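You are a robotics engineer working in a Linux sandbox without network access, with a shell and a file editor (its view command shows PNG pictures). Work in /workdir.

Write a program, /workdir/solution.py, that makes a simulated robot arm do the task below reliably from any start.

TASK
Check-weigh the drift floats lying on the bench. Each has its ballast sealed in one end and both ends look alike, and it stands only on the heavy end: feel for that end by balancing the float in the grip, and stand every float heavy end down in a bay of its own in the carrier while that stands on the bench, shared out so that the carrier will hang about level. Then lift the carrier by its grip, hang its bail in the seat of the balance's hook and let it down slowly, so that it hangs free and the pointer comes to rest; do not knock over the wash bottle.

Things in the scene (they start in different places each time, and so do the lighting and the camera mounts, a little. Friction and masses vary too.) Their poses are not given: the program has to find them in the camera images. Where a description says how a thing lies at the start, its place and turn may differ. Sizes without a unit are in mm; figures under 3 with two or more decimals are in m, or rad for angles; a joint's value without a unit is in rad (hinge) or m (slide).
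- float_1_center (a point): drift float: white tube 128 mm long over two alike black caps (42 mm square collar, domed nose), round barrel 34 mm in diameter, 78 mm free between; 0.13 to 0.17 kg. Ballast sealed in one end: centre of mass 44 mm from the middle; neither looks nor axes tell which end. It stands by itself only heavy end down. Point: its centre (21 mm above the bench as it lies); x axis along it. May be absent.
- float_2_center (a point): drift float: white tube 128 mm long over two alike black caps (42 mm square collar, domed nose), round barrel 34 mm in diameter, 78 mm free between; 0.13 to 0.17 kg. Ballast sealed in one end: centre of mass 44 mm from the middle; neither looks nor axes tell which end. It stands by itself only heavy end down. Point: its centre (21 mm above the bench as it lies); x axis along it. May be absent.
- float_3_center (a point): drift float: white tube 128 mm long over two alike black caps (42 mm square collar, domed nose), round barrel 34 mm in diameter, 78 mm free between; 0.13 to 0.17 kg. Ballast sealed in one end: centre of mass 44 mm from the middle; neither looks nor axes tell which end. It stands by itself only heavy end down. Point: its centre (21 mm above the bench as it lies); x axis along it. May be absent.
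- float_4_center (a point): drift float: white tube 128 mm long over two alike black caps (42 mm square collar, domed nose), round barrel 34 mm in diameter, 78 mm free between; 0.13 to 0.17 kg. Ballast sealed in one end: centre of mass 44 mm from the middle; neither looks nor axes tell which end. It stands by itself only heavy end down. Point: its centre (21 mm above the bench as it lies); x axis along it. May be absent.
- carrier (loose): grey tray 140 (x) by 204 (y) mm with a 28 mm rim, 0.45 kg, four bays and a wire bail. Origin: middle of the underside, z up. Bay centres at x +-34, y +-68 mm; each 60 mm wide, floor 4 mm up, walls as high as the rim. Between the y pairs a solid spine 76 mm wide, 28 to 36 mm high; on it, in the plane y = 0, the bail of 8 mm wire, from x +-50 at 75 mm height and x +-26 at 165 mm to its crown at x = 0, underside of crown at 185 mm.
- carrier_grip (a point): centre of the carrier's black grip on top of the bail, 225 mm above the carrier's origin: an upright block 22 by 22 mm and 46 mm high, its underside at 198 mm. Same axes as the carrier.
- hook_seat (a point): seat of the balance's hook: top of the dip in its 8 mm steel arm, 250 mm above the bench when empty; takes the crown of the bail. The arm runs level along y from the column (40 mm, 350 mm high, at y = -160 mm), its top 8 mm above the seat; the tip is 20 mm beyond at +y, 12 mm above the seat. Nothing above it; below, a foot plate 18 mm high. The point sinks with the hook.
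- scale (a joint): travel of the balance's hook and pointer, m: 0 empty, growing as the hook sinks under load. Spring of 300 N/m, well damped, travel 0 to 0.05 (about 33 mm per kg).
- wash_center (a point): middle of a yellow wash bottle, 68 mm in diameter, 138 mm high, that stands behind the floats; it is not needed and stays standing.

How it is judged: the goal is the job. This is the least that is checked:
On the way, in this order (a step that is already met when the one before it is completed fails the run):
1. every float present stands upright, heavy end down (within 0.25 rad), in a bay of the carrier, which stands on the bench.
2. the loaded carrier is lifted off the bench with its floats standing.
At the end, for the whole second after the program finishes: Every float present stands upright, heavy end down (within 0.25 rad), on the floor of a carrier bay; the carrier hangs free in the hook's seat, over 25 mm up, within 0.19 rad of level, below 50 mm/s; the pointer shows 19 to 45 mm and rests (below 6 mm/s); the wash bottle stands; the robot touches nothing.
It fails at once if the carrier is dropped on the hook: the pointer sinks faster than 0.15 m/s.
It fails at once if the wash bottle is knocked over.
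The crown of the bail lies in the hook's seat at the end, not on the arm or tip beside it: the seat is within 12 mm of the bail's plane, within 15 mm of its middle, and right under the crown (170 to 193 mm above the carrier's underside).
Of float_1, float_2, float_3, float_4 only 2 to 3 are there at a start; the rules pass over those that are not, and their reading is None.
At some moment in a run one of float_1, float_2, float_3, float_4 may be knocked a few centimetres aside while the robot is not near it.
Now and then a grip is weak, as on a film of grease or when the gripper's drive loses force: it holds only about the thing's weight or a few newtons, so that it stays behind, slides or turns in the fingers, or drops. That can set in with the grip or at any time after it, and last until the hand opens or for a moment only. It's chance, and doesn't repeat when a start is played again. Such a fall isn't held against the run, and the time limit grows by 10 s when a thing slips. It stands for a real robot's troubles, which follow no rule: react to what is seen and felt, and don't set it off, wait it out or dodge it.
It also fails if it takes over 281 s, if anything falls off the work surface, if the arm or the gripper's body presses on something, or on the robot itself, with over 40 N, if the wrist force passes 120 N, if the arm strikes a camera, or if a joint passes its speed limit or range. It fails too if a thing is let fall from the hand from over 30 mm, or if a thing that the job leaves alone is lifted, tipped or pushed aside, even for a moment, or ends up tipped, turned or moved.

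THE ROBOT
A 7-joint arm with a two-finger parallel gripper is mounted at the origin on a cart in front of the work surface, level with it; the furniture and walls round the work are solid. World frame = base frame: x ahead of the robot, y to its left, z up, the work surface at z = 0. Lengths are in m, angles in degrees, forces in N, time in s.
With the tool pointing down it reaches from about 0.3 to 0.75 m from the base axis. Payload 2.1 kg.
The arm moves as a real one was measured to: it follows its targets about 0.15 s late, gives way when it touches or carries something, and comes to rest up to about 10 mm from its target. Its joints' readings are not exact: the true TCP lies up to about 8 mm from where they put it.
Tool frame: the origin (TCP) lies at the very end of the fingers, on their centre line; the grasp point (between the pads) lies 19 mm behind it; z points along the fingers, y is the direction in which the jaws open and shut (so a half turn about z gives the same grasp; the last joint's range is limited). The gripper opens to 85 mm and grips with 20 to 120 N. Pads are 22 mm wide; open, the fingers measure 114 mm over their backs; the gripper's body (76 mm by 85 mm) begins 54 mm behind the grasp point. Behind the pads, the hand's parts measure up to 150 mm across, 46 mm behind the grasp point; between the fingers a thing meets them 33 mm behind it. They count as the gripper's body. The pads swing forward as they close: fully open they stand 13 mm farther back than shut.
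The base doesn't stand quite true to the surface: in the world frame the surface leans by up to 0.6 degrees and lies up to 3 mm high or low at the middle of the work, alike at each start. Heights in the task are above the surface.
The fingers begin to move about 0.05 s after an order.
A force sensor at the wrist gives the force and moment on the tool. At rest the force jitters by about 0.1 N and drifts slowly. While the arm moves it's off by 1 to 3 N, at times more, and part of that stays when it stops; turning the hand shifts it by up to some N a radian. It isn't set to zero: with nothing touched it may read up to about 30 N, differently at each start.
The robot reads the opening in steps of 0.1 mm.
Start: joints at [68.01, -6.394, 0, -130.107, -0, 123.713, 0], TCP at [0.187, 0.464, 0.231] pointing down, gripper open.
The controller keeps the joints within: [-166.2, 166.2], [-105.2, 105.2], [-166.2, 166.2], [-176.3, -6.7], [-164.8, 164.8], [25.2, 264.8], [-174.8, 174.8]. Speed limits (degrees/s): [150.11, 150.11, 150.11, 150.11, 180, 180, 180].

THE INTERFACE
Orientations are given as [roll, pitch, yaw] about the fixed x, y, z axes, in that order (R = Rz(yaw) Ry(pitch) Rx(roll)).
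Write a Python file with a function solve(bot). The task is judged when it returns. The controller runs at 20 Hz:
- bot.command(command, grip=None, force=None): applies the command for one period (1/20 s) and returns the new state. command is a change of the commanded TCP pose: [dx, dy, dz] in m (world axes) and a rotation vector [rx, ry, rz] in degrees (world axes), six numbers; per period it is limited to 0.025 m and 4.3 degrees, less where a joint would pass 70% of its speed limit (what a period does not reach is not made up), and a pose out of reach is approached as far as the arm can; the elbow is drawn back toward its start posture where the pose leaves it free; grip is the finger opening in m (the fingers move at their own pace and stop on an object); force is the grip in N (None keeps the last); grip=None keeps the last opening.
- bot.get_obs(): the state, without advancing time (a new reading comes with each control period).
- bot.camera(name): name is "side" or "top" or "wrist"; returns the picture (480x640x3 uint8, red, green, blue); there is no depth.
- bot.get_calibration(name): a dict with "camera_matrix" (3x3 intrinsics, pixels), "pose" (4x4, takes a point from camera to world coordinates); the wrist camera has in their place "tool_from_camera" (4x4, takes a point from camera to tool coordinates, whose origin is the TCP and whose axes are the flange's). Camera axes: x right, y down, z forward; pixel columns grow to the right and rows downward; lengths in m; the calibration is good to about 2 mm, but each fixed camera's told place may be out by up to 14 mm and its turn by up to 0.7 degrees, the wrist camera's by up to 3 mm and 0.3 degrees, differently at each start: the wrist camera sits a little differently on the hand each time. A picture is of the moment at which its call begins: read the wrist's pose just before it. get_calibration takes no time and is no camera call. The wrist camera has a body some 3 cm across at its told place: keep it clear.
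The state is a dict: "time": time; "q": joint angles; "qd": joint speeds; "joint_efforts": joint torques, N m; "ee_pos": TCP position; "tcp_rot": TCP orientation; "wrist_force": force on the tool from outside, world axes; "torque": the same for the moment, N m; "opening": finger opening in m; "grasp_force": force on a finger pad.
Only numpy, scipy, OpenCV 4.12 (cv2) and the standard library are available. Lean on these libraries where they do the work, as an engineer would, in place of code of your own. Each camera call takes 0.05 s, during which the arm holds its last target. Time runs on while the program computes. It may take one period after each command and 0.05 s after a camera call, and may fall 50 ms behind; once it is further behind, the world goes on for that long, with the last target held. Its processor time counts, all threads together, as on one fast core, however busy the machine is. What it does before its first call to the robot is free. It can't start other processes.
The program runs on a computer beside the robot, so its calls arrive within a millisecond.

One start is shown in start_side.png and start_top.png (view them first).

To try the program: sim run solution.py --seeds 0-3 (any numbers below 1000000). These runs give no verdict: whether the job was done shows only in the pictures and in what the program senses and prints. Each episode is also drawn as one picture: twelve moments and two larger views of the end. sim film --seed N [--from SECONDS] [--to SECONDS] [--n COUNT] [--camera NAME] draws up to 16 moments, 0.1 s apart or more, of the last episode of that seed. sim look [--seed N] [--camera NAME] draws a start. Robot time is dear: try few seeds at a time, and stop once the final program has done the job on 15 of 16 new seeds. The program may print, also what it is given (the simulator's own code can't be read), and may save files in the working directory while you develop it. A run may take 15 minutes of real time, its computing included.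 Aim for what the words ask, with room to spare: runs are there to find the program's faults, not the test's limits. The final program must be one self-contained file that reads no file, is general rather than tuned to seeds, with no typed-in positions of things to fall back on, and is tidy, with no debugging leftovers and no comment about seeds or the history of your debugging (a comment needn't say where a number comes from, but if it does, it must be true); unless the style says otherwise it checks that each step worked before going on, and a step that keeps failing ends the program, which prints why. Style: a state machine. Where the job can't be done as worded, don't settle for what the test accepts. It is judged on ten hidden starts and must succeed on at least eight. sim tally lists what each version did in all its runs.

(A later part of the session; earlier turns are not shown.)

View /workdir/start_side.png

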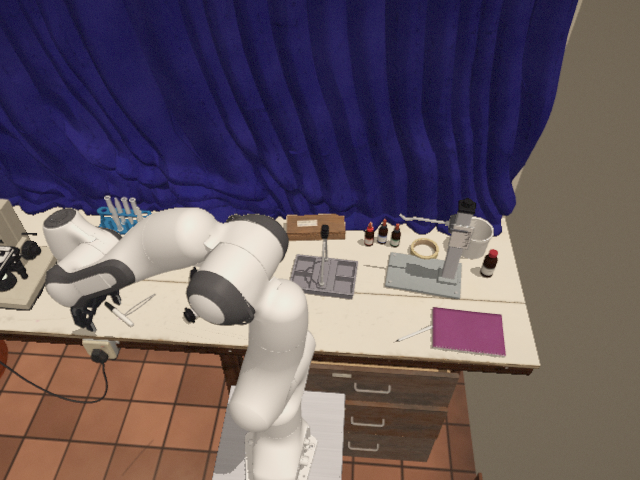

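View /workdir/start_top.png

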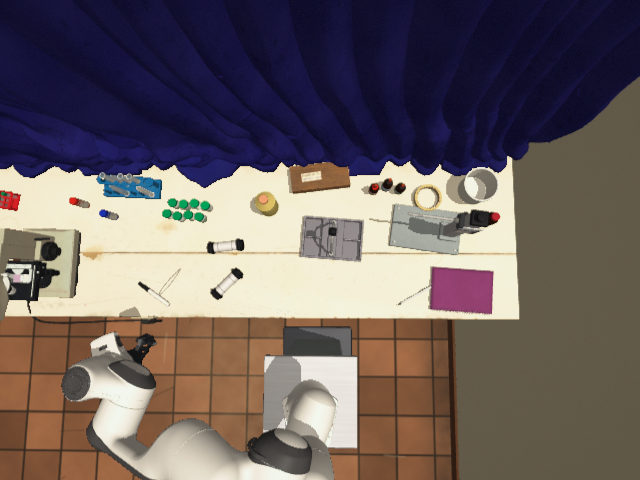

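```bash
cd /workdir && cat dev/c_job.py
```

```bash
cd /workdir && cat dev/a_vision.py
```

```bash
cd /workdir && cat dev/b_arm.py; sim tally
```

```text


# ------------------------------------------------------------------------------------------ job

BARREL, COLLAR, GRIP_WIDTH = 0.034, 0.042, 0.022
FLOAT_RADIUS, FLOAT_HALF = 0.021, 0.064
BITE = 0.011                    # how far the fingertips reach past a float's axis
TOP_GRIP = 0.033                # fingertips above the middle of a float taken from above
PICK_TILT = 35.0                # the hand's lean at a lying float; 90 less once that stands
BAY_FLOOR, CROWN, CARRIER_GRIP = 0.004, 0.185, 0.204
CARRIER_MASS, FLOAT_MASS, SPRING, GRAVITY = 0.45, 0.15, 300.0, 9.81
CLEAR_HEIGHT = 0.3              # fingertips pass over all but the balance's column
MOST_FAILURES = 4
PENDULUM = 0.125                # effective depth of the loaded carrier's weight below its crown
BAYS = list(product((-1, 1), repeat=2))         # signs of x and y in the carrier's frame


class State(Enum):
    LOCATE = auto()
    INSPECT_CARRIER = auto()
    SURVEY = auto()
    PICK = auto()
    FEEL = auto()
    LAY_OUT = auto()
    ERECT = auto()
    TAKE = auto()
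    STOW = auto()
    SIGHT_HOOK = auto()
    LIFT = auto()
    SET_BACK = auto()
    THREAD = auto()
    LET_DOWN = auto()
    VERIFY = auto()
    RECOVER = auto()
    DONE = auto()


def bay_centre(bay):
    """Where the middle of a float stands in this bay, in the carrier's frame."""
    return np.array([0.034 * bay[0], 0.068 * bay[1], BAY_FLOOR + FLOAT_HALF])


class Job:
    """The state machine: each state is the method of its name, which returns the next state."""

    def __init__(self, bot):
        self.bot, self.arm = bot, Arm(bot)
        self.bench = self.bottle = self.carrier = self.seat = None
        self.bench_z = 0.0          # the bench's height as the hand finds it
        self.total = 0              # how many floats there seem to be
        self.handled = 0            # how many there are for certain
        self.bench_clear = False
        self.loose = []             # poses of the floats on the bench that are not being handled
        self.load = {}              # bay -> pose of its float in the carrier's frame
        self.float = self.held = None
        self.heavy_side = 1         # +1: the heavy end lies on the camera's side of the hand
        self.tare = None
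        self.weight = 0.0
        self.way_back = []          # hand poses leading to where the thing held can be put down
        self.resume = State.LOCATE

    def run(self):
        state, failures = State.LOCATE, Counter()
        while state is not State.DONE:
            try:
                state = getattr(self, state.name.lower())()
            except Fault as fault:
                failures[state] += 1
                print(f"{self.arm.state['time']:.1f} s: {state.name} failed: {fault}")
                if failures[state] >= MOST_FAILURES:
                    print(f"Giving up: {state.name} keeps failing ({fault}).")
                    if state is State.RECOVER:
                        return
                    self.resume = State.DONE
                state = State.RECOVER

    # ---- what is known of the scene

    def inside_bench(self, points):
        cells = (np.atleast_2d(points)[:, :2] - PLAN_CORNER) / PLAN_CELL
        return ndimage.map_coordinates(self.bench, cells.T, order=0)

    def may_be_float(self, pose):
        in_tray = np.all(np.abs(relative(self.carrier, pose[:3])[:2]) < (0.085, 0.115))
        return (self.inside_bench(pose[:3])[0] > 0 and not in_tray and np.hypot(*pose[:2]) < 0.8
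                and relative(self.seat, pose[:3])[1] > -0.08)

    def obstacles(self, floats=None):
        stowed = [placed_balls(pose, FLOAT_BALLS) for pose in self.load.values()]
        loose = self.loose if floats is None else floats
        return np.vstack([placed_balls(make_pose(self.bottle), BOTTLE_BALLS),
                          placed_balls(self.seat, BALANCE_BALLS),
                          placed_balls(self.carrier, np.vstack([CARRIER_BALLS] + stowed))]
                         + [placed_balls(pose, FLOAT_BALLS) for pose in loose])

    def hanging_tilt(self):
        """Pitch and roll at which the loaded carrier's weight comes under its crown."""
        moment = FLOAT_MASS * sum(pose[:2] for pose in self.load.values())
        mass = CARRIER_MASS + FLOAT_MASS * len(self.load)
        return np.degrees(moment / mass / PENDULUM) * (1, -1)

    def off_bench(self):
        """The carrier is taken as level wherever it stands on the bench, and nowhere else."""
        return self.carrier[4:].any()

    def on_hook(self):
        across, beyond, _ = relative(self.seat, place(self.carrier, CROWN * UP))
        return abs(across) < 0.035 and beyond < 0.022

    def left_at(self, crown, yaw):
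        """The carrier's pose if let go here: on the hook, leaning on the foot plate, or flat."""
        beyond = relative(self.seat, crown)[1]
        if beyond < 0.022:
            pose = np.r_[0, 0, 0, yaw, self.hanging_tilt()]
            sunk = at_height(crown, self.seat[2] - self.weight / SPRING)
            pose[:3] = sunk - place(pose, CROWN * UP)
            return pose
        slope = 0.018 / (beyond + 0.072) if beyond < 0.13 else 0.0
        return np.r_[at_height(crown, self.bench_z + 0.102 * slope), yaw, 0, -np.degrees(slope)]

    def fly_to(self, pose):
        """Go over the top of everything to a hand pose."""
        arm = self.arm
        start, end = arm.target.copy(), pose.copy()
        start[2], end[2] = max(start[2], CLEAR_HEIGHT), max(end[2], CLEAR_HEIGHT)
        arm.move(start, end, pose)

    def hover_over(self, point, yaw, height):
        """Hold the open hand so that the point shows in the clear part of the wrist picture."""
        self.arm.opening = WIDE_OPEN
        self.fly_to(hand_pose(at_height(point, height) + 0.035 * heading(yaw), yaw))
        self.arm.rest(0.3)

    def view_from(self, point, yaw, height):
        self.hover_over(point, yaw, height)
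        return self.arm.look()

    def find_tray(self, view, span, yaw_span):
        pose = search(view, TRAY, self.carrier, span, yaw_span)
        self.carrier, score = refine([view], TRAY, pose, [0.005, 0.005, 0, 3, 0, 0])
        return score

    def find_grip(self, view, span):
        """The carrier's pose, shifted to put its grip where that is seen."""
        pose = search(view, GRIP, self.carrier, span, 0)
        pose, score = refine([view], GRIP, pose, [0.004, 0.004, 0, 0, 0, 0])
        require(score > GRIP_MATCH, "the carrier's grip is not to be seen")
        return pose

    def float_in_bay(self, view, bay):
        """Pose of a float standing in this bay, or None."""
        # Rolling on its nose, a float leans more than the floor does, until a wall stops it.
        lean = self.carrier[4:] + np.clip(0.65 * self.carrier[4:], -4, 4)
        pose = np.r_[place(self.carrier, bay_centre(bay) - FLOAT_HALF * UP), self.carrier[3], lean]
        pose[:3] = place(pose, FLOAT_HALF * UP)
        pose, score = fit_float(view, pose, 0.016, 20, lean=2.0)
        height = relative(self.carrier, pose[:3])[2] - bay_centre(bay)[2]
        return pose if score > STOWED_MATCH and abs(height) < 0.016 else None

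    def note_stowed(self, bay, pose):
        foot = relative(self.carrier, place(pose, -FLOAT_HALF * UP))
        self.load[bay] = make_pose(at_height(foot, bay_centre(bay)[2]), pose[3] - self.carrier[3])

    def examine_carrier(self, view, span):
        """Find the carrier and what stands in it; returns the poses of those floats."""
        self.find_tray(view, span, 250 * span)
        floats = {bay: self.float_in_bay(view, bay) for bay in BAYS}
        floats = {bay: pose for bay, pose in floats.items() if pose is not None}
        grip = self.find_grip(view, 0.025) if self.off_bench() else None
        for pose in floats.values():
            view.hide(FLOAT, pose)
        require(self.find_tray(view, 0.012, 2) > TRAY_MATCH, "the carrier is not to be seen")
        if grip is not None:
            # Its tilt shows in how far the grip stands off the middle of the tray.
            rim = place(self.carrier, 0.028 * UP)
            x, y, z = relative(make_pose(rim, self.carrier[3]), place(grip, 0.24 * UP))
            self.carrier[4:] = np.degrees(np.arctan2([x, -y], z))
            self.carrier[:3] += rim - place(self.carrier, 0.028 * UP)
        self.load = {}
        for bay, pose in floats.items():
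            self.note_stowed(bay, pose)
        return list(floats.values())

    # ---- choices

    def pick_grasp(self, pose, obstacles):
        """Clearance, hand yaw and opening of the best grasp from above of a lying float."""
        options = []
        for flip, opening in product((0, 180), (0.062, 0.05)):
            yaw = nearest_angle(pose[3] + flip, azimuth(pose))
            if abs(yaw - azimuth(pose)) < 150:
                low = hand_pose(pose[:3] - BITE * UP, yaw)
                gap = clearance(along([low, low + np.r_[0.2 * UP, 0, 0]]), hand_balls(opening),
                                obstacles)
                options.append((min(gap, 0.012) + 0.1 * opening
                                - 1e-6 * abs(yaw - azimuth(pose)), gap, yaw, opening))
        return max(options)[1:]

    def erecting_place(self):
        """A free spot, and the hand's yaw there, for standing the float in hand on its end.

        The hand swings across the line from the arm's base, where its wrist is free to do so.
        """
        obstacles, start = self.obstacles(), self.arm.target
        hand = hand_balls(WIDE_OPEN)
        options = []
        for radius, bearing in product(np.arange(0.4, 0.55, 0.035), np.arange(-12, 42, 4)):
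            spot = radius * heading(bearing) + self.bench_z * UP
            if self.inside_bench(spot)[0] < 0.1:
                continue
            for across in (82, 98):
                yaw = bearing + across - (180 if self.heavy_side > 0 else 0)
                poses = [hand_pose(spot + z * UP, yaw, self.heavy_side * tilt) for z, tilt in (
                    (0.01, 0), (0.01, PICK_TILT), (0.05, PICK_TILT), (0.07, -20),
                    (0.05, PICK_TILT - 90))]
                poses += [hand_pose(spot + z * UP, yaw + more)
                          for z, more in product((0.075, 0.17), (0, 90, 180, 270))]
                lying = placed_balls(make_pose(spot + FLOAT_RADIUS * UP, yaw, 90), FLOAT_BALLS)
                gap = min(clearance(poses, hand, obstacles), gap_between(lying, obstacles))
                options.append((min(gap, 0.045) - 0.02 * apart(spot, start)
                                - 0.1 * abs(radius - 0.47), gap, yaw, spot))
        require(options, "the bench has no room to stand a float on")
        _, gap, yaw, spot = max(options, key=lambda option: option[0])
        require(gap > 0.003, "the bench has no room to stand a float on")
        return spot, yaw

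    def stow_pose(self, bay, lift=0.0, outward=0.0):
        """Hand pose over a bay: jaws along the bail, camera on the far side from it."""
        point = bay_centre(bay) + (0, outward * bay[1], TOP_GRIP + lift)
        return hand_pose(place(self.carrier, point), self.carrier[3] - 90 * bay[1])

    def ballast_shift(self, bay):
        """Three floats are each set off the middle of their bays, toward the empty bay."""
        if self.total != 3:
            return np.zeros(3)
        single = next((other for other in self.load if other[1] < 0), bay)
        return np.array([-0.005 * single[0], -0.006, 0.0])

    def next_bay(self):
        """One float goes on the balance's side and the rest opposite, diagonally first.

        With three, the low side of the hanging carrier is thus the one away from the foot plate.
        The last float gets a front bay if it can, so that it crosses no other bay on its way.
        """
        taken = [bay for bay in self.load if bay[1] < 0]
        if not taken:
            def room(bay):
                gap = clearance([self.stow_pose(bay, outward=0.006)], hand_balls(0.052),
                                placed_balls(self.seat, BALANCE_BALLS))
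                diagonal = (-bay[0], 1) in self.load
                return min(gap, 0.025) + 0.01 * diagonal + 0.002 * bay[0] * (-1) ** self.total
            return max([(-1, -1), (1, -1)], key=room)
        order = [(-taken[0][0], 1), (taken[0][0], 1)] if self.total < 3 else [(1, 1), (-1, 1)]
        return next(bay for bay in order + BAYS if bay not in self.load)

    # ---- states: finding things

    def locate(self):
        """Rough places of the bench, carrier, balance and bottle, from the top camera."""
        calibration = self.bot.get_calibration("top")
        view = View(self.bot.camera("top"), calibration["camera_matrix"], calibration["pose"])
        self.bench = find_bench(view)
        self.bottle = find_bottle(view)
        self.carrier, score = find_grey_slab(view, TRAY, 0.0,
                                             lambda p: self.inside_bench(p) > 0.06)
        require(score > 0.3, "the carrier is not in sight")
        self.seat, score = find_grey_slab(view, PLATE, 0.25, lambda p: (
            self.inside_bench(p) > 0.06) & (apart(p.T, self.carrier) > 0.17))
        require(score > 0.3, "the balance is not in sight")
        return State.INSPECT_CARRIER

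    def inspect_carrier(self):
        """Place the carrier with the wrist camera, and see which bays are filled."""
        self.resume = State.INSPECT_CARRIER
        view = self.view_from(self.carrier[:3], self.carrier[3] - 90 * self.bench_clear, 0.34)
        if not self.total:
            rough = self.carrier
            require(self.find_tray(view, 0.045, 6) > TRAY_MATCH, "the carrier is not to be seen")
            # The top camera's error, now known at the carrier, is much the same nearby.
            self.bottle += self.carrier[:3] - rough[:3]
            self.seat[:3] += self.carrier[:3] - rough[:3]
            return State.SURVEY
        self.examine_carrier(view, 0.04)
        if self.bench_clear and len(self.load) >= self.total:
            return State.SIGHT_HOOK
        return State.SURVEY

    def survey(self):
        """Find the floats still on the bench, between its front edge and the bottle."""
        self.resume = State.SURVEY
        front = np.flatnonzero(self.bench.any(axis=1))[0] * PLAN_CELL + PLAN_CORNER[0]
        rows = [front + 0.17, self.bottle[0] - 0.11]
        if not self.load:           # the first survey takes both rows, the later ones what it needs
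            rows.reverse()
        stations = [np.array([x, y, 0.0]) for y in (self.bottle[1], self.carrier[1] - 0.05)
                    for x in rows]
        floats = []
        for count, station in enumerate(stations):
            if count > (not self.load) and len(floats) + len(self.load) >= max(self.total, 2):
                break
            view = self.view_from(station, 0.0, 0.38)
            for pose in find_floats(view, self.bench_z, self.may_be_float):
                if all(apart(pose, other) > 0.03 for other in floats):
                    floats.append(pose)
< truncated lines 305-394 >
...008, 5)
        yaw = nearest_angle(self.float[3], yaw, 180)
        arm.opening = 0.062
        arm.move(grasp(BITE), speed=0.05, push=8)
        arm.settle()
        arm.close_on(BARREL, 60)
        held = HeldFloat(arm, self.float)
        ground = held.anchor_now() - FLOAT_RADIUS * UP
        arm.move(*[held.hand_at(ground + height * UP, yaw, pitch - side * angle)
                   for height, angle in ((0.042, 0), (0.082, 35), (0.082, 90))], speed=0.1)
        arm.settle(0.004)
        held.check()
        arm.touch_down(arm.target[2] - 0.04)
        self.float = make_pose(held.anchor_now(), yaw)
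        arm.open_to(WIDE_OPEN, 0.35)
        away = arm.backed_off(0.06)
        arm.move(away, hand_pose(at_height(away, self.float[2] + 0.115), yaw), speed=0.15)
        return State.TAKE

    def take(self):
        """Take the standing float by its upper collar. That it stands proves the heavy end."""
        arm = self.arm
        wanted, bearing = self.stow_pose(self.next_bay())[3], azimuth(self.float)
        grip, obstacles = self.float[:3] + TOP_GRIP * UP, self.obstacles()

        def merit(yaw):
            gap = clearance(along([hand_pose(grip, yaw), hand_pose(grip + 0.1 * UP, yaw)]),
                            hand_balls(WIDE_OPEN), obstacles)
            return min(gap, 0.015) - 1e-5 * (abs(yaw - arm.target[3]) + 0.9 * abs(yaw - wanted))

        yaws = nearest_angle(self.float[3], bearing, 90) + np.array([-90, 0, 90])
        yaw = max(yaws, key=merit)
        hover = hand_pose(grip + 0.075 * UP, yaw)
        if arm.target[2] > CLEAR_HEIGHT:
            self.fly_to(hover)
        else:
            arm.move(hover, speed=0.15)
        arm.settle(0.005)
        self.sight_float(0.018, 15)
        grip = self.float[:3] + TOP_GRIP * UP
        yaw = nearest_angle(self.float[3], yaw, 90)
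        arm.opening = 0.068
        arm.move(hand_pose(grip + 0.045 * UP, yaw), hand_pose(grip, yaw), speed=0.06, push=7)
        arm.settle()
        arm.close_on(COLLAR, 50)
        self.held = HeldFloat(arm, self.float)
        self.handled = max(self.handled, len(self.load) + 1)
        if not self.load:
            self.bench_z = self.carrier[2] = self.float[2] - FLOAT_HALF
        return State.STOW

    def route_to_bay(self, bay):
        """Low, round the front of the bail and in along its side; if barred, over the top."""
        start = self.arm.shifted(0.056 * UP)
        over = self.stow_pose(bay, lift=0.052)

        def in_front(side):
            point = place(self.carrier, [-0.135, 0.078 * side, 0])
            return hand_pose(at_height(point, over[2]), over[3])

        sides = [1, -1] if bay[1] < 0 and relative(self.carrier, start[:3])[1] > 0.1 else [bay[1]]
        route = [start] + [in_front(side) for side in sides]
        if len(sides) == 2:
            route[1][3] = (start[3] + over[3]) / 2
        route += [self.stow_pose(bay, lift=0.052, outward=0.008), over]
        carried = np.vstack([hand_balls(COLLAR), FLOAT_BALLS + (0, 0, TOP_GRIP, 0)])
        if clearance(along(route, 10), carried, self.obstacles()) > 0.003:
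            return route
        return [start, *[hand_pose(at_height(pose, 0.39), pose[3]) for pose in (start, over)], over]

    def stow(self):
        """Carry the float to its bay, sight the bay from above, and stand the float in it."""
        arm, bay = self.arm, self.next_bay()
        route = self.route_to_bay(bay)
        self.resume, self.way_back = State.INSPECT_CARRIER, route[:1]
        arm.move(*route[:-2], speed=0.2)
        self.held.check()
        self.way_back = route[-3::-1]
        arm.move(*route[-2:], speed=0.12, push=8)
        self.way_back = route[-2::-1]
        arm.settle(0.003)

        view = arm.look()
        view.hide(FLOAT, make_pose(self.held.anchor_now(), arm.target[3]))
        for pose in self.load.values():
            view.hide(posed(FLOAT, pose), self.carrier)
        pose = search(view, TRAY, self.carrier, 0.012, 0)
        pose, score = refine([view], TRAY, pose, [0.004, 0.004, 0, 0.5, 0, 0])
        require(score > TRAY_MATCH, "the bay is not to be seen under the float")
        self.carrier = pose
        standing, yaw = place(pose, bay_centre(bay)), self.stow_pose(bay)[3]
        arm.move(self.held.hand_at(standing + 0.036 * UP, yaw), speed=0.04, push=6)
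        arm.settle()
        arm.touch_down(arm.target[2] - 0.052)
        floor = self.held.anchor_now()[2] - standing[2]
        require(floor < 0.018, "the float has landed on the rim")
        if abs(floor) < 0.009:
            self.bench_z = self.carrier[2] = pose[2] + floor
        shift = turn(pose).apply(self.ballast_shift(bay))
        if shift.any():
            arm.move(arm.shifted(0.006 * UP), arm.shifted(shift + 0.006 * UP), speed=0.02, push=12)
            arm.settle()
            arm.touch_down(arm.target[2] - 0.016, speed=0.015)
        self.way_back = []
        arm.open_to(0.052, 0.3)
        arm.move(arm.shifted(0.03 * UP), speed=0.04)
        arm.move(self.stow_pose(bay, lift=0.1, outward=0.008), speed=0.15)
        arm.rest(0.25)
        stowed = self.float_in_bay(arm.look(), bay)
        require(stowed is not None, "the float is not seen standing in its bay")
        self.note_stowed(bay, stowed)
        arm.move(self.stow_pose(bay, lift=0.18, outward=0.012))
        return State.SURVEY

    # ---- states: the carrier

    def sight_hook(self):
        """Two views of the hook and foot plate, with the hand turned as it will hang the bail."""
        yaw = self.seat[3] - 90
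        if self.weight:         # sighted before the carrier was first lifted, and now hidden by it
            return State.VERIFY if self.on_hook() else State.LIFT
        views = [self.view_from(place(self.seat, [x, -0.03, 0]), yaw, 0.37) for x in (0.0, -0.07)]
        pose = search(views[0], PLATE + HOOK, self.seat, 0.02, 4)
        pose, _ = refine(views, PLATE + HOOK, pose, [0.005, 0.005, 0.005, 2, 0.5, 0.5])
        pose, score = refine(views, HOOK, pose, [0.003, 0.003, 0.003, 0.5, 0, 0], (5, 3, 2))
        require(score > HOOK_MATCH, "the hook is not to be seen where it should be")
        self.seat = make_pose(pose[:3], pose[3])
        return State.LIFT

    def lift(self):
        """Take the carrier by its grip, jaws along the bail, and lift it clear."""
        arm, carrier = self.arm, self.carrier
        self.resume, self.held = State.INSPECT_CARRIER, None
        yaw, pitch = carrier[3] - 90, carrier[5]
        arm.opening = WIDE_OPEN
        self.fly_to(hand_pose(place(carrier, (CARRIER_GRIP + 0.085) * UP), yaw, pitch))
        arm.settle(0.004)
        pose = self.find_grip(arm.look(), 0.015)
        arm.opening = 0.055
        arm.move(*[hand_pose(place(pose, (CARRIER_GRIP + z) * UP), yaw, pitch) for z in (0.055, 0)],
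                 speed=0.06, push=7)
        arm.settle()
        self.tare = arm.rest(0.4)
        arm.close_on(GRIP_WIDTH, 100, seconds=0.8)
        self.held = HeldCarrier(arm, place(pose, CROWN * UP), carrier, [
            np.r_[place(carrier, stowed[:3]), carrier[3:]] for stowed in self.load.values()])
        if self.on_hook():
            arm.move(self.held.hand_at(at_height(self.held.anchor_now(), self.seat[2] + 0.02),
                                       yaw, pitch), speed=0.03, push=20)
        else:
            self.way_back = [arm.shifted(0.022 * UP)]
            arm.move(arm.shifted(0.034 * UP), speed=0.03, push=25)
        arm.settle(0.004)
        weight = self.tare[2] - arm.rest(0.4)[2]
        nominal = GRAVITY * (CARRIER_MASS + FLOAT_MASS * len(self.load))
        require(0.75 < weight / nominal < 1.35, "the carrier's weight is not felt in the hand")
        self.weight = weight
        self.held.check()
        return State.THREAD if self.bench_clear else State.SET_BACK

    def set_back(self):
        """Stand the carrier on the open bench again, to replace a float that fell out of it."""
        arm, yaw = self.arm, self.seat[3]
        if self.on_hook():
            arm.move(self.over_seat(0, 0.027), self.over_seat(0.062, 0.027), speed=0.05, push=5.5)
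        start = make_pose(at_height(place(self.seat, [0, 0.08, 0]), self.bench_z + 0.052), yaw)
        others = np.vstack([placed_balls(make_pose(self.bottle), BOTTLE_BALLS)]
                           + [placed_balls(pose, FLOAT_BALLS) for pose in self.loose])
        goals = [make_pose(at_height(place(self.seat, [x, y, 0]), self.bench_z), yaw)
                 for x, y in product(np.arange(-0.15, 0.03, 0.025), np.arange(0.15, 0.3, 0.025))]
        goals = [goal for goal in goals if all(
            gap_between(placed_balls(step, CARRIER_BALLS), others) > 0.004
            for step in along([start, np.r_[goal[:2], start[2:]], goal], 5)[1:])]
        require(goals, "the bench has no room for the carrier")
        goal = max(goals, key=lambda pose: -0.1 * apart(pose, start)
                   + min(gap_between(placed_balls(pose, CARRIER_BALLS), others), 0.06))
        arm.move(*[self.held.hand_at(at_height(pose, start[2] + CROWN), yaw - 90)
                   for pose in (start, goal)], speed=0.08, push=5.5)
        self.way_back = []
        self.put_down([])
        self.carrier, self.held = goal, None
        arm.open_to(0.06, 0.8)
        arm.move(arm.shifted(0.07 * UP), speed=0.1)
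        return State.INSPECT_CARRIER

    def over_seat(self, beyond, above):
        """Hand pose with the crown beyond the seat toward the hook's tip, and above it."""
        return self.held.hand_at(place(self.seat, [0, beyond, above]), self.seat[3] - 90,
                                 self.hanging_tilt()[1])

    def thread(self):
        """Bring the bail over the hook's tip until its crown is above the seat."""
        arm = self.arm
        if self.way_back:
            start, before_tip = arm.target, self.over_seat(0.062, 0.027)
            low = self.over_seat(0.085, -0.022)
            self.way_back = [hand_pose(at_height(start, low[2]), *start[3:])] + self.way_back
            arm.move(low, speed=0.1, push=5.5)
            self.way_back.insert(0, low)
            arm.move(before_tip, speed=0.08, push=5.5)
            arm.settle(0.003)
            self.held.check()
            self.way_back.insert(0, before_tip)
        arm.move(self.over_seat(0, 0.027), speed=0.05, push=4)
        self.way_back = []
        return State.LET_DOWN

    def let_down(self):
        """Lower the carrier, yielding sideways, until the spring has its weight; let go slowly."""
        arm = self.arm
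        arm.settle(0.003)
        unloaded = arm.rest(0.3)[:3] + self.weight * UP
        arm.move(self.over_seat(0, 0.01), speed=0.025, push=12)
        start, force = arm.target, -self.weight * UP
        while -force[2] > 0.2:
            require(start[2] - arm.target[2] < self.weight / SPRING + 0.025
                    and apart(start, arm.target) < 0.018, "the hook does not take the weight")
            sideways = np.sign(force[:2]) * np.clip(np.abs(force[:2]) - 0.3, 0, 2) * 0.003
            sinking = np.clip(force[2] / SPRING, -0.014, -0.004)
            arm.tick(arm.shifted(PERIOD * np.r_[sideways, sinking]), gain=0.12)
            force = force + 0.3 * (arm.wrench[:3] - unloaded - force)
        arm.rest(0.2)
        self.carrier = self.left_at(self.held.anchor_now(), self.seat[3])
        arm.open_to(GRIP_WIDTH + 0.008, 1.5)
        arm.open_to(0.06, 0.4)
        arm.move(arm.shifted(0.06 * UP), speed=0.08)
        return State.VERIFY

    def verify(self):
        """The carrier hangs in the seat, level and at rest, with all its floats standing."""
        arm = self.arm
        self.resume = State.INSPECT_CARRIER
        self.hover_over(self.seat[:3], self.seat[3] - 90, 0.34)
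        arm.rest(3.0)
        floats = self.examine_carrier(arm.look(), 0.016)
        require(len(floats) >= self.total, "a float no longer stands in its bay")
        # Two unequal intervals, so that no swing can pass for rest by its timing.
        moves = []
        for interval in (0.1, 0.3):
            arm.rest(interval)
            view = arm.look()
            before, floats = floats, [refine([view], FLOAT, pose, [0.004, 0.004, 0, 3, 2, 2],
                                             (6, 3, 2))[0] for pose in floats]
            moves += map(apart, before, floats)
        require(max(moves) < 0.002, "the carrier or a float is still swinging")
        across, beyond, above = relative(self.seat, place(self.carrier, CROWN * UP))
        above += np.mean([relative(self.carrier, pose[:3])[2] for pose in floats]) - (
            BAY_FLOOR + FLOAT_HALF)
        tilt = np.hypot(*self.carrier[4:])
        lean = max(np.hypot(*pose[4:]) for pose in floats)
        require(tilt < 10 and lean < 14, "the carrier does not hang level")
        self.resume = State.LIFT
        require(abs(across) < 0.012 and abs(beyond) < 0.011 and 0.012 < -above < 0.048,
                "the bail is not in the hook's seat")
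        print(f"Done: {len(floats)} floats leaning at most {lean:.1f} deg, carrier {tilt:.1f} deg "
              f"off level, crown {1000 * across:.0f} mm across and {1000 * beyond:.0f} mm along "
              f"from the seat, hook sunk by {-1000 * above:.0f} mm under {self.weight:.1f} N.")
        return State.DONE

    # ---- state: after a fault

    def recover(self):
        """Put down whatever is still held, let go and draw back, to look at things afresh."""
        arm = self.arm
        way_back, self.way_back = self.way_back, []
        if arm.opening == 0:
            try:
                if arm.held_width:
                    self.put_down(way_back)
            except Fault as fault:
                print(f"{arm.state['time']:.1f} s: while putting it down, {fault}")
                if arm.held_width and not self.is_down():
                    raise
            if isinstance(self.held, HeldCarrier):
                self.carrier = self.left_at(self.held.anchor_now(), arm.target[3] + 90)
            arm.open_to(0.052 if way_back else 0.07)
        self.held = None
        if arm.target[2] < CLEAR_HEIGHT or arm.target[4]:
            away = arm.backed_off(0.06)
            arm.move(away, hand_pose(at_height(away, max(away[2], 0.2)), away[3]), speed=0.12,
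                     push=25)
        return self.resume

    def is_down(self):
        """Whether the hand is so low that what it holds must be on the bench."""
        height = CARRIER_GRIP if isinstance(self.held, HeldCarrier) else 0.02
        return self.arm.position[2] < self.bench_z + height

    def put_down(self, way_back):
        arm = self.arm
        if way_back:
            arm.move(*way_back, speed=0.1)
        if isinstance(self.held, HeldCarrier):
            borne = self.tare[2] - arm.rest(0.3)[2]
            if borne > 1.0:
                arm.touch_down(self.bench_z + CARRIER_GRIP - 0.01, rise=borne - 0.5)
        elif not self.is_down():
            arm.touch_down(self.bench_z + 0.005, speed=0.03)


def solve(bot):
    Job(bot).run()
```

```text
"""Check-weigh the drift floats.

Each float is balanced in the grip to find its heavy end, stood on that end on the bench, taken
again from above and lowered into a bay. The loaded carrier is then hung on the balance's hook.

A pose is [x, y, z, yaw, pitch, roll], in m and degrees. The hand never rolls (its jaws stay
level), so a hand pose is [x, y, z, yaw, pitch], with pitch 0 for fingers pointing down.
"""
from collections import Counter, deque, namedtuple
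from enum import Enum, auto
from itertools import combinations, product

import cv2
import numpy as np
from scipy import ndimage, optimize, spatial
from scipy.spatial.transform import Rotation

cv2.setNumThreads(1)


class Fault(Exception):
    """A step did not do what it should."""


def require(condition, why):
    if not condition:
        raise Fault(why)


# ------------------------------------------------------------------------------------- geometry

UP = np.array([0.0, 0.0, 1.0])


def make_pose(position, yaw=0.0, pitch=0.0):
    return np.array([*position, yaw, pitch, 0.0])


def turn(pose):
    return Rotation.from_euler("ZYX", pose[3:], degrees=True)


def place(pose, points):
    """Points of a thing's own frame, in the world."""
    return turn(pose).apply(points) + pose[:3]


def hand_pose(position, yaw, pitch=0.0):
    return np.array([*position, yaw, pitch])


def hand_turn(yaw, pitch):
    return Rotation.from_euler("ZYX", [yaw, pitch, 180.0], degrees=True)


def relative(frame, points):
    """World points in a thing's own frame."""
    return turn(frame).apply(points - frame[:3], inverse=True)


def heading(yaw):
    return np.array([np.cos(np.radians(yaw)), np.sin(np.radians(yaw)), 0.0])


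def azimuth(vector):
    return np.degrees(np.arctan2(vector[1], vector[0]))


def nearest_angle(angle, target, period=360.0):
    """The angle, give or take whole periods, that lies nearest to the target."""
    return angle + period * np.round((target - angle) / period)


def apart(a, b):
    """Distance as seen from above."""
    return np.hypot(a[0] - b[0], a[1] - b[1])


def at_height(position, z):
    return np.array([position[0], position[1], z])


def spread(span, step):
    count = int(round(span / step))
    return np.arange(-count, count + 1) * step


# --------------------------------------------------------------------------------------- shapes
# A shape is a list of convex parts, given in mm. A dark part is darker than whatever lies
# behind it. A part that is not solid is a mere outline: it hides nothing.

Part = namedtuple("Part", "points dark solid")


def part(points, dark=False, solid=True):
    return Part(np.array(points, float) / 1000, dark, solid)


def box(xs, ys, zs):
    return list(product(xs, ys, zs))


def posed(shape, pose):
    return [piece._replace(points=place(pose, piece.points)) for piece in shape]


def ring(radius, z):
    return [radius * heading(a) + z * UP for a in range(0, 360, 15)]


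def rounded_square(half, corner, z):
    return [(half - corner) * np.sqrt(2) * heading(a + 45) + corner * heading(a + b) + z * UP
            for a in range(0, 360, 90) for b in (0, 30, 60, 90)]


def ball(centre, radius):
    return [np.add(centre, p) for a in np.radians(range(-90, 91, 30))
            for p in ring(radius * np.cos(a), radius * np.sin(a))[::2]]


def float_cap(end):
    plug = ring(19, 39 * end) + ring(19, 60 * end) + ring(10, 63 * end) + [64 * end * UP]
    collar = [p for half, z in ((19.5, 44.5), (21, 47.5), (21, 50), (19.5, 53))
              for p in rounded_square(half, 4, z * end)]
    return [part(plug, dark=True), part(collar, dark=True)]


HOOK_BENDS = [(0, -115, 4), (0, -28, 4), (0, -7, -4), (0, 7, -4), (0, 20, 8)]

FLOAT = float_cap(1) + float_cap(-1) + [part(ring(17, -39) + ring(17, 39))]   # along its z axis
TRAY = [part(box((-72.3, 72.3), (-104.3, 104.3), (27,)) + box((-70, 70), (-102, 102), (0,)),
             solid=False)] + [
        part(box((1.5 * sx, 66 * sx), (37.5 * sy, 98 * sy), (28,)), solid=False)
        for sx, sy in product((-1, 1), repeat=2)]
GRIP = [part(rounded_square(10.8, 1.5, 210) + rounded_square(10.8, 1.5, 237) + ring(8, 244),
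             dark=True)]
PLATE = [part(box((-75, 75), (-210, 30), (-250, -232)), solid=False)]         # origin: the seat
HOOK = [part(ball(a, 4) + ball(b, 4)) for a, b in zip(HOOK_BENDS, HOOK_BENDS[1:])]


# --------------------------------------------------------------------------------------- vision

class View:
    """A picture and the place of the camera that took it."""

    def __init__(self, image, matrix, camera, hidden=None):
        self.image, self.matrix, self.eye = image, matrix, camera[:3, 3]
        self.projection = matrix @ np.linalg.inv(camera)[:3]
        self.clear = np.ones(image.shape[:2], np.uint8)
        if hidden is not None:
            cv2.fillPoly(self.clear, [np.array(hidden)], 0)
        self.slopes = {}

    def project(self, points):
        h = points @ self.projection[:, :3].T + self.projection[:, 3]
        return h[..., :2] / np.maximum(h[..., 2:], 1e-3)

    def slide_to(self, point, z):
        """The point at height z on the same line of sight."""
        ray = point - self.eye
        return self.eye + ray * (z - self.eye[2]) / ray[2]

    def pixel_size(self, point):
        return np.linalg.norm(point - self.eye) / self.matrix[0, 0]

    def sees(self, pixels):
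        return sample(self.clear, pixels[None], cv2.INTER_NEAREST)[0] > 0

    def brightness(self, pixels):
        grey = cv2.blur(cv2.cvtColor(self.image, cv2.COLOR_RGB2GRAY), (3, 3))
        return sample(grey, pixels[None])[0].astype(float)

    def hide(self, shape, pose):
        """Leave out what this shape covers in the picture."""
        for piece in shape:
            hull = cv2.convexHull(self.project(place(pose, piece.points)).astype(np.int32))
            cv2.fillConvexPoly(self.clear, hull, 0)
            cv2.polylines(self.clear, [hull], True, 0, thickness=12)
        self.slopes.clear()

    def plan(self, z):
        """The picture laid flat on the plane at height z, and where it shows anything."""
        cell_to_world = np.array([[0, PLAN_CELL, PLAN_CORNER[0]], [PLAN_CELL, 0, PLAN_CORNER[1]],
                                  [0, 0, z], [0, 0, 1]])
        return [cv2.warpPerspective(layer, self.projection @ cell_to_world, PLAN_SIZE,
                                    flags=cv2.WARP_INVERSE_MAP | cv2.INTER_LINEAR)
                for layer in (self.image, self.clear)]

    def edge_strength(self, pixels, outline, blur):
        """0 to 1: how much of an edge runs across the outline's normals at these pixels."""
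        if blur not in self.slopes:
            level = cv2.GaussianBlur(np.log(self.image.astype(np.float32) + 25), (0, 0), blur)
            self.slopes[blur] = [cv2.Sobel(level, cv2.CV_32F, dx, 1 - dx, scale=blur / 8)
                                 * self.clear[..., None] for dx in (1, 0)]
        du, dv = (sample(slope, pixels) for slope in self.slopes[blur])
        normals = outline.normals.astype(np.float32)
        across = du * normals[:, :1] + dv * normals[:, 1:]
        along = du * normals[:, 1:] - dv * normals[:, :1]
        third = np.full(3, 1 / 3, np.float32)
        size = np.where(outline.dark, across @ third, np.abs(across) @ third)
        size = np.maximum(size - 0.5 * np.abs(along) @ third, 0)
        return size / (size + np.where(outline.dark, 0.1, 0.04).astype(np.float32))


# The least match that counts as seen.
FLOAT_MATCH, STOWED_MATCH, TRAY_MATCH, GRIP_MATCH, HOOK_MATCH = 0.35, 0.26, 0.3, 0.25, 0.3

# The plan covers all that the arm can reach in front of it; rows run along x, columns along y.
PLAN_CELL, PLAN_CORNER, PLAN_SIZE = 0.003, np.array([0.2, -0.66]), (440, 210)
Outline = namedtuple("Outline", "points normals dark")


def plan_points(cells, z):
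    cells = np.reshape(cells, (-1, 2))
    return np.c_[PLAN_CORNER + cells * PLAN_CELL, np.full(len(cells), z)]


def sample(layer, pixels, mode=cv2.INTER_LINEAR):
    return cv2.remap(layer, pixels.astype(np.float32), None, mode)


def outline_of(view, shape, pose, spacing=3.0):
    """Evenly spaced points of the shape that make its visible edges in this view."""
    hulls, depths, pieces = [], [], []
    for piece in shape:
        world = place(pose, piece.points)
        pixels = view.project(world)
        order = cv2.convexHull(pixels.astype(np.float32), returnPoints=False)[:, 0]
        loop = np.r_[order, order[0]]
        sides = np.diff(pixels[loop], axis=0)
        lengths = np.linalg.norm(sides, axis=1) + 1e-9
        normals = sides[:, ::-1] * (1, -1) / lengths[:, None]
        marks = np.r_[0, np.cumsum(lengths)]
        at = np.arange(spacing / 2, min(marks[-1], 3000), spacing)
        points = np.column_stack([np.interp(at, marks, c) for c in piece.points[loop].T])
        pieces.append((points, normals[np.searchsorted(marks, at) - 1]))
        hulls.append((normals, np.sum(normals * pixels[order], axis=1)))
        depths.append(np.linalg.norm(world.mean(axis=0) - view.eye))
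    found = []
    for i, (points, normals) in enumerate(pieces):
        pixels = view.project(place(pose, points))
        keep = view.sees(pixels)
        for j, other in enumerate(shape):
            if j != i and other.solid and (other.dark == shape[i].dark or depths[j] < depths[i]):
                keep &= np.max(pixels @ hulls[j][0].T - hulls[j][1], axis=1) > -0.3
        found.append((points[keep], normals[keep], np.full(keep.sum(), shape[i].dark)))
    return Outline(*map(np.concatenate, zip(*found)))


def match(view, shape, pose):
    """0 to 1: how well the picture shows the shape at this pose."""
    outline = outline_of(view, shape, pose)
    if len(outline.points) < 15:
        return 0.0
    pixels = view.project(place(pose, outline.points))
    return float(view.edge_strength(pixels[None], outline, 1.0).mean())


def best_of(view, shape, pose, positions, yaws, blur):
    """The best matching pose among all these positions and yaws."""
    best = (-1.0, pose)
    for yaw in yaws:
        trial = np.r_[pose[:3], yaw, pose[4:]]
        outline = outline_of(view, shape, trial, spacing=5.0)
        if len(outline.points):
            points = turn(trial).apply(outline.points) + positions[:, None]
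            scores = view.edge_strength(view.project(points), outline, blur).mean(axis=1)
            if scores.max() > best[0]:
                best = (scores.max(), np.r_[positions[scores.argmax()], trial[3:]])
    return best[1]


def search(view, shape, pose, span, yaw_span):
    """The best matching pose within a span (m) and a yaw span of the given one."""
    size = max(np.ptp(np.vstack([p.points for p in shape]), axis=0)[:2].max(), 0.06)
    for stride in (3.0, 1.0):
        step = max(stride * view.pixel_size(pose[:3]), span / 12)
        yaw_step = min(np.degrees(2.5 * step / size), 10.0)
        shifts = np.array(box(spread(span, step), spread(span, step), [0]))
        pose = best_of(view, shape, pose, pose[:3] + shifts,
                       pose[3] + spread(yaw_span, yaw_step), 2.0 if stride > 1 else 1.0)
        span, yaw_span = step, min(yaw_span, yaw_step)
    return pose


def refine(views, shape, pose, doubt, reaches=(4, 3, 2, 2)):
    """Pull the shape's outline onto the nearest edges; returns the pose and its match.

    doubt gives for each of the six coordinates how far it may be out; 0 holds it fixed.
    """
    start, pose, doubt = pose, pose.copy(), np.array(doubt, float)
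    free = np.flatnonzero(doubt)

    def moved(change):
        result = start.copy()
        result[free] += change * doubt[free]
        return result

    def misfit(change):
        trial = moved(change)
        gaps = [weights * np.sum((view.project(place(trial, outline.points)) - edges)
                                 * outline.normals, axis=1)
                for view, outline, edges, weights in pairs]
        return np.concatenate(gaps + [change])

    for reach in reaches:
        pairs = []
        for view in views:
            outline = outline_of(view, shape, pose)
            if len(outline.points) < 15:
                return start, 0.0
            offsets = spread(reach, 0.25)
            pixels = view.project(place(pose, outline.points))
            strength = view.edge_strength(pixels + offsets[:, None, None] * outline.normals,
                                          outline, 1.0)
            peak = strength.argmax(axis=0)
            weights = strength.max(axis=0) * (np.abs(offsets[peak]) < reach)
            pairs.append((view, outline, pixels + offsets[peak, None] * outline.normals, weights))
        pose = moved(optimize.least_squares(misfit, (pose - start)[free] / doubt[free],
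                                            loss="cauchy", f_scale=0.6, max_nfev=6).x)
    return pose, np.mean([match(view, shape, pose) for view in views])


def bench_balanced(plan):
    """The plan with the bench's own colour made 1 in each channel."""
    brightness = plan.sum(axis=2)
    bench = np.median(plan[brightness >= np.percentile(brightness[brightness > 0], 70)], axis=0)
    return plan.astype(np.float32) / bench.astype(np.float32)


def find_grey_slab(view, shape, z, allowed):
    """Coarse pose of the tray or the foot plate, whose origin is at height z."""
    corners = shape[0].points
    top = z + corners[:, 2].max()
    plan = cv2.GaussianBlur(bench_balanced(view.plan(top)[0]), (0, 0), 1.5)
    grey = (plan.mean(axis=2) < 0.95) & (plan.min(axis=2) > 0.65 * plan.max(axis=2))
    inside = ndimage.distance_transform_edt(ndimage.binary_closing(grey, iterations=3))
    cells = np.argwhere(inside * PLAN_CELL > 0.045)
    middles = plan_points(cells[cells.sum(axis=1) % 2 == 0], z)
    middles = middles[allowed(middles)]
    require(len(middles), "nothing grey of the size of the carrier or the balance is in sight")
    middle = at_height(corners.mean(axis=0), 0)
    pose = best_of(view, posed(shape, make_pose(-middle)), make_pose(np.median(middles, axis=0)),
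                   middles, spread(36, 3), 1.0)
    pose[:3] = place(pose, -middle)
    return refine([view], shape, pose, [0.01, 0.01, 0, 5, 0, 0], reaches=(2, 2))


def find_bottle(view):
    """Middle of the largest solid yellow patch."""
    hue, saturation, value = cv2.split(cv2.cvtColor(bench_balanced(view.plan(0.08)[0]),
                                                    cv2.COLOR_RGB2HSV))
    yellow = (hue > 33) & (hue < 75) & (saturation > 0.33) & (value > 0.35)
    yellow = ndimage.binary_opening(yellow)
    labels, count = ndimage.label(yellow)
    patches = [np.argwhere(labels == i + 1) for i in range(count)]
    require(patches, "the wash bottle is not in sight")
    centre, _ = cv2.minEnclosingCircle(max(patches, key=len).astype(np.float32))
    return plan_points(centre, 0.0)[0]


def find_bench(view):
    """For each plan cell, how far it lies inside the bench's edge."""
    bright = ndimage.binary_opening(bench_balanced(view.plan(0.0)[0]).min(axis=2) > 0.75,
                                    iterations=2)
    labels, _ = ndimage.label(ndimage.binary_closing(bright, iterations=3))
    largest = labels == np.argmax(np.bincount(labels[labels > 0]))
    bench = np.zeros(bright.shape, np.uint8)
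    cv2.fillConvexPoly(bench, cv2.convexHull(cv2.findNonZero(largest.astype(np.uint8))), 1)
    return ndimage.distance_transform_edt(bench) * PLAN_CELL


def fit_float(view, pose, span, yaw_span, lean=0.0):
    """Pose and match of a float near this pose; caps no darker than their surround don't count."""
    pose = search(view, FLOAT, pose, span, yaw_span)
    pose, score = refine([view], FLOAT, pose, [0.005, 0.005, 0.003, 5, lean, lean], (6, 4, 2, 2))
    outline = outline_of(view, FLOAT, pose)
    if not outline.dark.any():
        return pose, 0.0
    pixels = view.project(place(pose, outline.points[outline.dark]))
    normals = outline.normals[outline.dark]
    inside = view.brightness(pixels - 0.008 / view.pixel_size(pose[:3]) * normals)
    return pose, score * np.mean(inside < 0.8 * view.brightness(pixels + 3 * normals))


def find_floats(view, bench_z, allowed):
    """Poses of the floats that lie or stand on the bench in this view."""
    plan, seen = view.plan(bench_z + 0.021)
    shade = ndimage.gaussian_filter(np.where(seen, bench_balanced(plan).max(axis=2), 1), 2.5)
    spots = (shade == ndimage.minimum_filter(shade, 7)) & (shade < 0.55) & (
        shade < 0.75 * ndimage.gaussian_filter(shade, 9))
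    caps = plan_points(np.argwhere(spots), bench_z + 0.021)
    guesses = [make_pose((a + b) / 2, azimuth(b - a), 90) for a, b in combinations(caps, 2)
               if 0.085 < apart(a, b) < 0.125]
    guesses += [make_pose(at_height(view.slide_to(cap, bench_z + 0.115), bench_z + 0.064))
                for cap in caps]
    found = []
    for pose in guesses:
        lying = is_lying(pose)
        if not allowed(pose):
            continue
        if lying:
            axis = place(pose, np.outer([-0.05, 0.05, -0.012, 0, 0.012], UP))
            cap_a, cap_b, *barrel = view.brightness(view.project(axis))
            if max(cap_a, cap_b) > 0.8 * np.median(barrel):
                continue
        elif any(covers(view, other, place(pose, 0.05 * UP)) for _, other in found):
            continue
        pose, score = fit_float(view, pose, 0.008, 6 if lying else 45)
        if score > FLOAT_MATCH:
            found.append((score, pose))
    floats = []
    for _, pose in sorted(found, key=lambda item: -item[0]):
        if not any(covers(view, other, end) for other in floats
                   for end in place(pose, np.outer([-0.05, 0, 0.05], UP))):
            floats.append(pose)
    return floats


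def is_lying(pose):
    return pose[4] > 45


def covers(view, pose, point):
    """Whether the point is seen in line with the float at this pose."""
    axis = view.project(place(pose, np.outer(np.linspace(-0.055, 0.055, 12), UP)))
    gap = np.linalg.norm(axis - view.project(point), axis=1).min()
    return gap * view.pixel_size(pose[:3]) < 0.02
```

```text


# ------------------------------------------------------------------------------------ clearance
# For keeping clear, each thing is a set of balls [x, y, z, radius].

def string_of_balls(points, radius, step):
    """Balls along a polyline; all given in mm."""
    line = np.vstack([np.linspace(a, b, 2 + int(np.linalg.norm(np.subtract(a, b)) // step))
                      for a, b in zip(points, points[1:])])
    return np.c_[line, np.full(len(line), radius)] / 1000


def placed_balls(pose, balls):
    return np.c_[place(pose, balls[:, :3]), balls[:, 3]]


FLOAT_BALLS = np.vstack([string_of_balls([(0, 0, -45), (0, 0, 45)], 19, 15),
                         string_of_balls([(0, 0, -47), (0, 0, 47)], 25, 100)])
BOTTLE_BALLS = np.vstack([string_of_balls([(0, 0, 10), (0, 0, 110)], 38, 25),
                          string_of_balls([(0, 0, 130), (0, 0, 150)], 22, 25)])
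CARRIER_BALLS = np.vstack([
    string_of_balls([(-60, -92, 16), (60, -92, 16), (60, 92, 16), (-60, 92, 16), (-60, -92, 16)],
                    14, 20),
    string_of_balls([(0, -92, 16), (0, 92, 16)], 14, 20),
    string_of_balls([(-50, 0, 36), (-50, 0, 75), (-26, 0, 165), (0, 0, 189), (26, 0, 165),
                     (50, 0, 75), (50, 0, 36)], 6, 15),
    string_of_balls([(0, 0, 205), (0, 0, 238)], 13, 15)])
BALANCE_BALLS = np.vstack([string_of_balls([(0, 20, 6), (0, -120, 4)], 6, 12),
                           string_of_balls([(0, -160, -230), (0, -160, 80)], 40, 30)])


def hand_balls(opening):
    """The hand, its camera and the wrist, in the tool frame."""
    half = 500 * opening
    fingers = [string_of_balls(points, radius, 15) for side in (-1, 1) for points, radius in (
        ([(0, side * (half + 6), -10), (0, side * (half + 8), -38)], 9),
        ([(0, side * (half + 12), -58), (0, side * 50, -80), (0, side * 30, -105)], 19))]
    return np.vstack(fingers + [string_of_balls([(0, 0, -108), (0, 0, -160)], 41, 25),
                                string_of_balls([(0, 0, -215), (0, 0, -290)], 52, 35),
                                np.array([[-0.0645, 0.0045, -0.142, 0.019]])])


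def gap_between(balls, others):
    gaps = spatial.distance.cdist(balls[:, :3], others[:, :3]) - others[:, 3]
    return np.min(gaps.min(axis=1) - balls[:, 3])


def clearance(hand_poses, balls, obstacles):
    """Least gap between the obstacles and balls of the tool frame, over these hand poses."""
    poses = np.array(hand_poses)
    turns = Rotation.from_euler("ZYX", np.c_[poses[:, 3:], np.full(len(poses), 180)], degrees=True)
    centres = balls[:, :3] @ turns.as_matrix().transpose(0, 2, 1) + poses[:, None, :3]
    return gap_between(np.c_[centres.reshape(-1, 3), np.tile(balls[:, 3], len(poses))], obstacles)


def along(waypoints, count=6):
    return np.vstack([np.linspace(a, b, count) for a, b in zip(waypoints, waypoints[1:])])


# ------------------------------------------------------------------------------------------ arm

PERIOD = 0.05
WIDE_OPEN = 0.085
YAW_RATE, PITCH_RATE = 78.0, 42.0      # deg/s, within what the controller passes on in full
LAG = np.array([0.05, 0.11, 0.18, 0.22, 0.2, 0.15, 0.09])   # how the arm trails its last targets
BLEND = np.hanning(11)[1:-1] / np.hanning(11).sum()
# Where the hand shows in the wrist picture, wide open and otherwise.
HAND_OPEN = [(0, 340), (150, 290), (235, 290), (235, 412), (440, 412), (440, 290), (520, 290),
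             (640, 340), (640, 480), (0, 480)]
HAND_SHUT = HAND_OPEN[:2] + HAND_OPEN[6:]


class Arm:
    """Smooth, guarded motion, with a slow trim that takes up the joints' friction and sag."""

    def __init__(self, bot):
        self.bot, self.state = bot, bot.get_obs()
        self.calibration = bot.get_calibration("wrist")
        self.target = hand_pose(self.state["ee_pos"], self.state["tcp_rot"][2])
        self.recent = deque([self.target] * len(LAG), maxlen=len(LAG))
        self.sent, self.trim = (self.position, self.rotation), np.zeros(6)
        self.opening, self.force = WIDE_OPEN, None
        self.held_width = None

    @property
    def position(self):
        return np.array(self.state["ee_pos"])

    @property
    def rotation(self):
        return Rotation.from_euler("xyz", self.state["tcp_rot"], degrees=True)

    @property
    def wrench(self):
        return np.r_[self.state["wrist_force"], self.state["torque"]]

    @property
    def camera(self):
        tool = np.eye(4)
        tool[:3, :3], tool[:3, 3] = self.rotation.as_matrix(), self.position
        return tool @ self.calibration["tool_from_camera"]

    def in_hand(self, point):
        return self.rotation.apply(point - self.position, inverse=True)

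    def error(self, pose):
        twist = hand_turn(*pose[3:]) * self.rotation.inv()
        return np.r_[pose[:3] - self.position, twist.as_rotvec(degrees=True)]

    def tick(self, target, gain=0.17):
        cap = np.repeat([0.005, 1.2], 3)
        self.trim += gain * np.clip(self.error(LAG @ np.array(self.recent)), -cap, cap)
        position = target[:3] + self.trim[:3]
        rotation = Rotation.from_rotvec(self.trim[3:], degrees=True) * hand_turn(*target[3:])
        step = np.r_[position - self.sent[0],
                     (rotation * self.sent[1].inv()).as_rotvec(degrees=True)]
        self.state = self.bot.command(step, self.opening, self.force)
        self.sent, self.target = (position, rotation), np.array(target)
        self.recent.appendleft(self.target)
        if self.held_width and self.state["opening"] < self.held_width - 0.012:
            self.held_width = None
            raise Fault("it slipped out of the fingers")

    def rest(self, seconds):
        """Hold still; returns the mean wrench."""
        readings = []
        for _ in range(round(seconds / PERIOD)):
            self.tick(self.target, gain=0)
            readings.append(self.wrench)
        return np.mean(readings, axis=0)

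    def move(self, *waypoints, speed=0.3, push=14.0):
        """Follow the waypoints with rounded corners; stop on a force of `push` N."""
        points = np.array([self.target, *waypoints])
        legs = np.diff(points, axis=0)
        turning = np.abs(legs[:, 3]) / YAW_RATE + np.abs(legs[:, 4]) / PITCH_RATE
        travel = np.linalg.norm(legs[:, :3], axis=1) / speed
        times = np.r_[0, np.cumsum(np.hypot(turning, travel) + 1e-3)]
        ticks = PERIOD * np.arange(1 - len(BLEND), times[-1] / PERIOD + len(BLEND))
        path = [np.convolve(np.interp(ticks, times, c), BLEND, "valid") for c in points.T]
        before, strikes = self.wrench[:3], 0
        for target in np.transpose(path)[1:]:
            self.tick(target)
            strikes = strikes + 1 if np.linalg.norm(self.wrench[:3] - before) > push else 0
            if strikes == 2:
                self.tick(self.recent[3], gain=0)
                self.tick(self.recent[-1], gain=0)
                raise Fault("the hand met something on its way")

    def settle(self, tolerance=0.002):
        before = self.wrench[:3]
        for count in range(50):
            self.tick(self.target)
            require(np.linalg.norm(self.wrench[:3] - before) < 14, "the hand presses on something")
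            error = self.error(self.target)
            miss = max(np.linalg.norm(error[:3]), np.linalg.norm(error[3:]) / 500)
            if count >= 4 and miss < tolerance * (1 + count / 40):
                return
        require(miss < 0.008, "the arm does not reach its target")

    def shifted(self, offset):
        return self.target + np.r_[offset, 0, 0]

    def backed_off(self, distance):
        return self.shifted(-distance * hand_turn(*self.target[3:]).apply(UP))

    def touch_down(self, lowest, rise=2.5, speed=0.022):
        """Sink until the force from below has grown by `rise` N; returns the height there."""
        before = self.rest(0.15)[2]
        while self.target[2] > lowest:
            self.tick(self.shifted(-speed * PERIOD * UP), gain=0.14)
            if self.wrench[2] - before > rise:
                self.tick(self.shifted(0.002 * UP), gain=0)
                self.rest(0.1)
                if self.rest(0.15)[2] - before > 0.35 * rise:
                    return self.position[2]
        raise Fault("nothing was felt underneath")

    def close_on(self, width, force, seconds=0.3):
        """Grip a thing that should be of this width."""
        self.force = force
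        self.ramp_fingers(width - 0.002, seconds)
        self.opening = 0.0
        openings = deque(maxlen=4)
        for _ in range(40):
            self.tick(self.target, gain=0)
            openings.append(self.state["opening"])
            if len(openings) == 4 and np.ptp(openings) < 0.0004:
                break
        require(abs(self.state["opening"] - width) < 0.005,
                f"the fingers closed to {1000 * self.state['opening']:.0f} mm, "
                f"not {1000 * width:.0f} mm")
        self.held_width = self.state["opening"]

    def open_to(self, opening, seconds=0.4):
        self.held_width = None
        self.ramp_fingers(opening, seconds)
        self.rest(0.15)

    def ramp_fingers(self, opening, seconds):
        for width in np.linspace(self.state["opening"], opening, round(seconds / PERIOD) + 1)[1:]:
            self.opening = width
            self.tick(self.target, gain=0)

    def look(self, camera=None):
        """A wrist picture. With an earlier camera pose, what is held shows where it was then."""
        self.state = self.bot.get_obs()
        camera = self.camera if camera is None else camera
        return View(self.bot.camera("wrist"), self.calibration["camera_matrix"], camera,
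                    HAND_OPEN if self.state["opening"] > 0.08 else HAND_SHUT)


class Held:
    """A thing in the hand, with one point of it, the anchor, known in the tool frame."""

    def __init__(self, arm, anchor):
        self.arm, self.anchor, self.camera = arm, arm.in_hand(anchor), arm.camera

    def hand_at(self, point, yaw, pitch=0.0):
        """The hand pose that puts the thing's anchor at this point."""
        return hand_pose(point - hand_turn(yaw, pitch).apply(self.anchor), yaw, pitch)

    def anchor_now(self):
        return self.arm.position + self.arm.rotation.apply(self.anchor)


class HeldFloat(Held):
    """A float just gripped, as the wrist camera sees it between the fingers."""

    def __init__(self, arm, pose):
        view, lean = arm.look(), 0 if is_lying(pose) else 2
        # The jaws have centred the float and turned it square to them.
        jaws = arm.rotation.apply([0, 1, 0])
        pose = make_pose(pose[:3] - jaws * arm.in_hand(pose[:3])[1],
                         nearest_angle(azimuth(jaws), pose[3], 90), pose[4])
        self.pose, self.score = refine([view], FLOAT, search(view, FLOAT, pose, 0.004, 0),
                                       [0.002, 0.002, 0.002, 0, lean, lean], (8, 5, 3, 2))
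        require(np.linalg.norm(self.pose[:3] - pose[:3]) < 0.012,
                "the float does not lie in the fingers as it should")
        # A standing float is placed by its foot, so its middle is taken as straight above that.
        middle = place(self.pose, -0.05 * UP) + 0.05 * UP if lean else self.pose[:3]
        super().__init__(arm, middle)

    def check(self):
        pose, score = refine([self.arm.look(self.camera)], FLOAT, self.pose,
                             [0.003, 0.003, 0.005, 0, 3, 0], reaches=(6, 4, 2))
        shift = np.linalg.norm(pose[:3] - self.pose[:3])
        require(score > 0.65 * self.score and shift < 0.006 and abs(pose[4] - self.pose[4]) < 7,
                "the float has slid or turned in the fingers")


class HeldCarrier(Held):
    """The carrier just gripped, anchored at its crown."""

    def __init__(self, arm, crown, pose, floats):
        super().__init__(arm, crown)
        self.anchor[1] = 0.0        # the fingers centre the bail between them
        self.pose, self.floats = pose, floats
        self.pose = self.sight()

    def sight(self):
        view = self.arm.look(self.camera)
        for pose in self.floats:
            view.hide(FLOAT, pose)
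        return refine([view], TRAY, self.pose, [0.003, 0.003, 0.01, 1, 0, 0], (7, 5, 3, 2))[0]

    def check(self):
        require(self.pose[2] - self.sight()[2] < 0.008, "the carrier has slid in the fingers")
version 1, dev/p0.py: 2 runs, on seeds 0-1; peak wrist force 0 N, highest fall 0 mm
version 2, dev/p1.py: 1 runs, on seeds 2; peak wrist force 2 N, highest fall 0 mm
version 3, dev/p2.py: 1 runs, on seeds 2; peak wrist force 8 N, highest fall 0 mm
version 4, dev/p3.py: 1 runs, on seeds 2; peak wrist force 11 N, highest fall 0 mm
version 5, dev/p4.py: 24 runs, on seeds 0-23; peak wrist force 0 N, highest fall 0 mm
version 6, dev/traced.py: 1 runs, on seeds 1; peak wrist force 10 N, highest fall 0 mm
version 7, dev/p5.py: 5 runs, on seeds 0-3; peak wrist force 0 N, highest fall 0 mm
version 8, dev/traced.py: 4 runs, on seeds 1-4; peak wrist force 10 N, highest fall 29 mm
version 9, dev/injected.py: 4 runs, on seeds 1-4; peak wrist force 23 N, highest fall 200 mm
version 10, dev/injected.py: 4 runs, on seeds 1-4; peak wrist force 10 N, highest fall 199 mm
version 11, dev/traced.py: 8 runs, on seeds 8-15; peak wrist force 10 N, highest fall 2 mm
version 12, dev/injected.py: 4 runs, on seeds 2-4,8; peak wrist force 10 N, highest fall 711 mm
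The program as it stands hasn't run.
```

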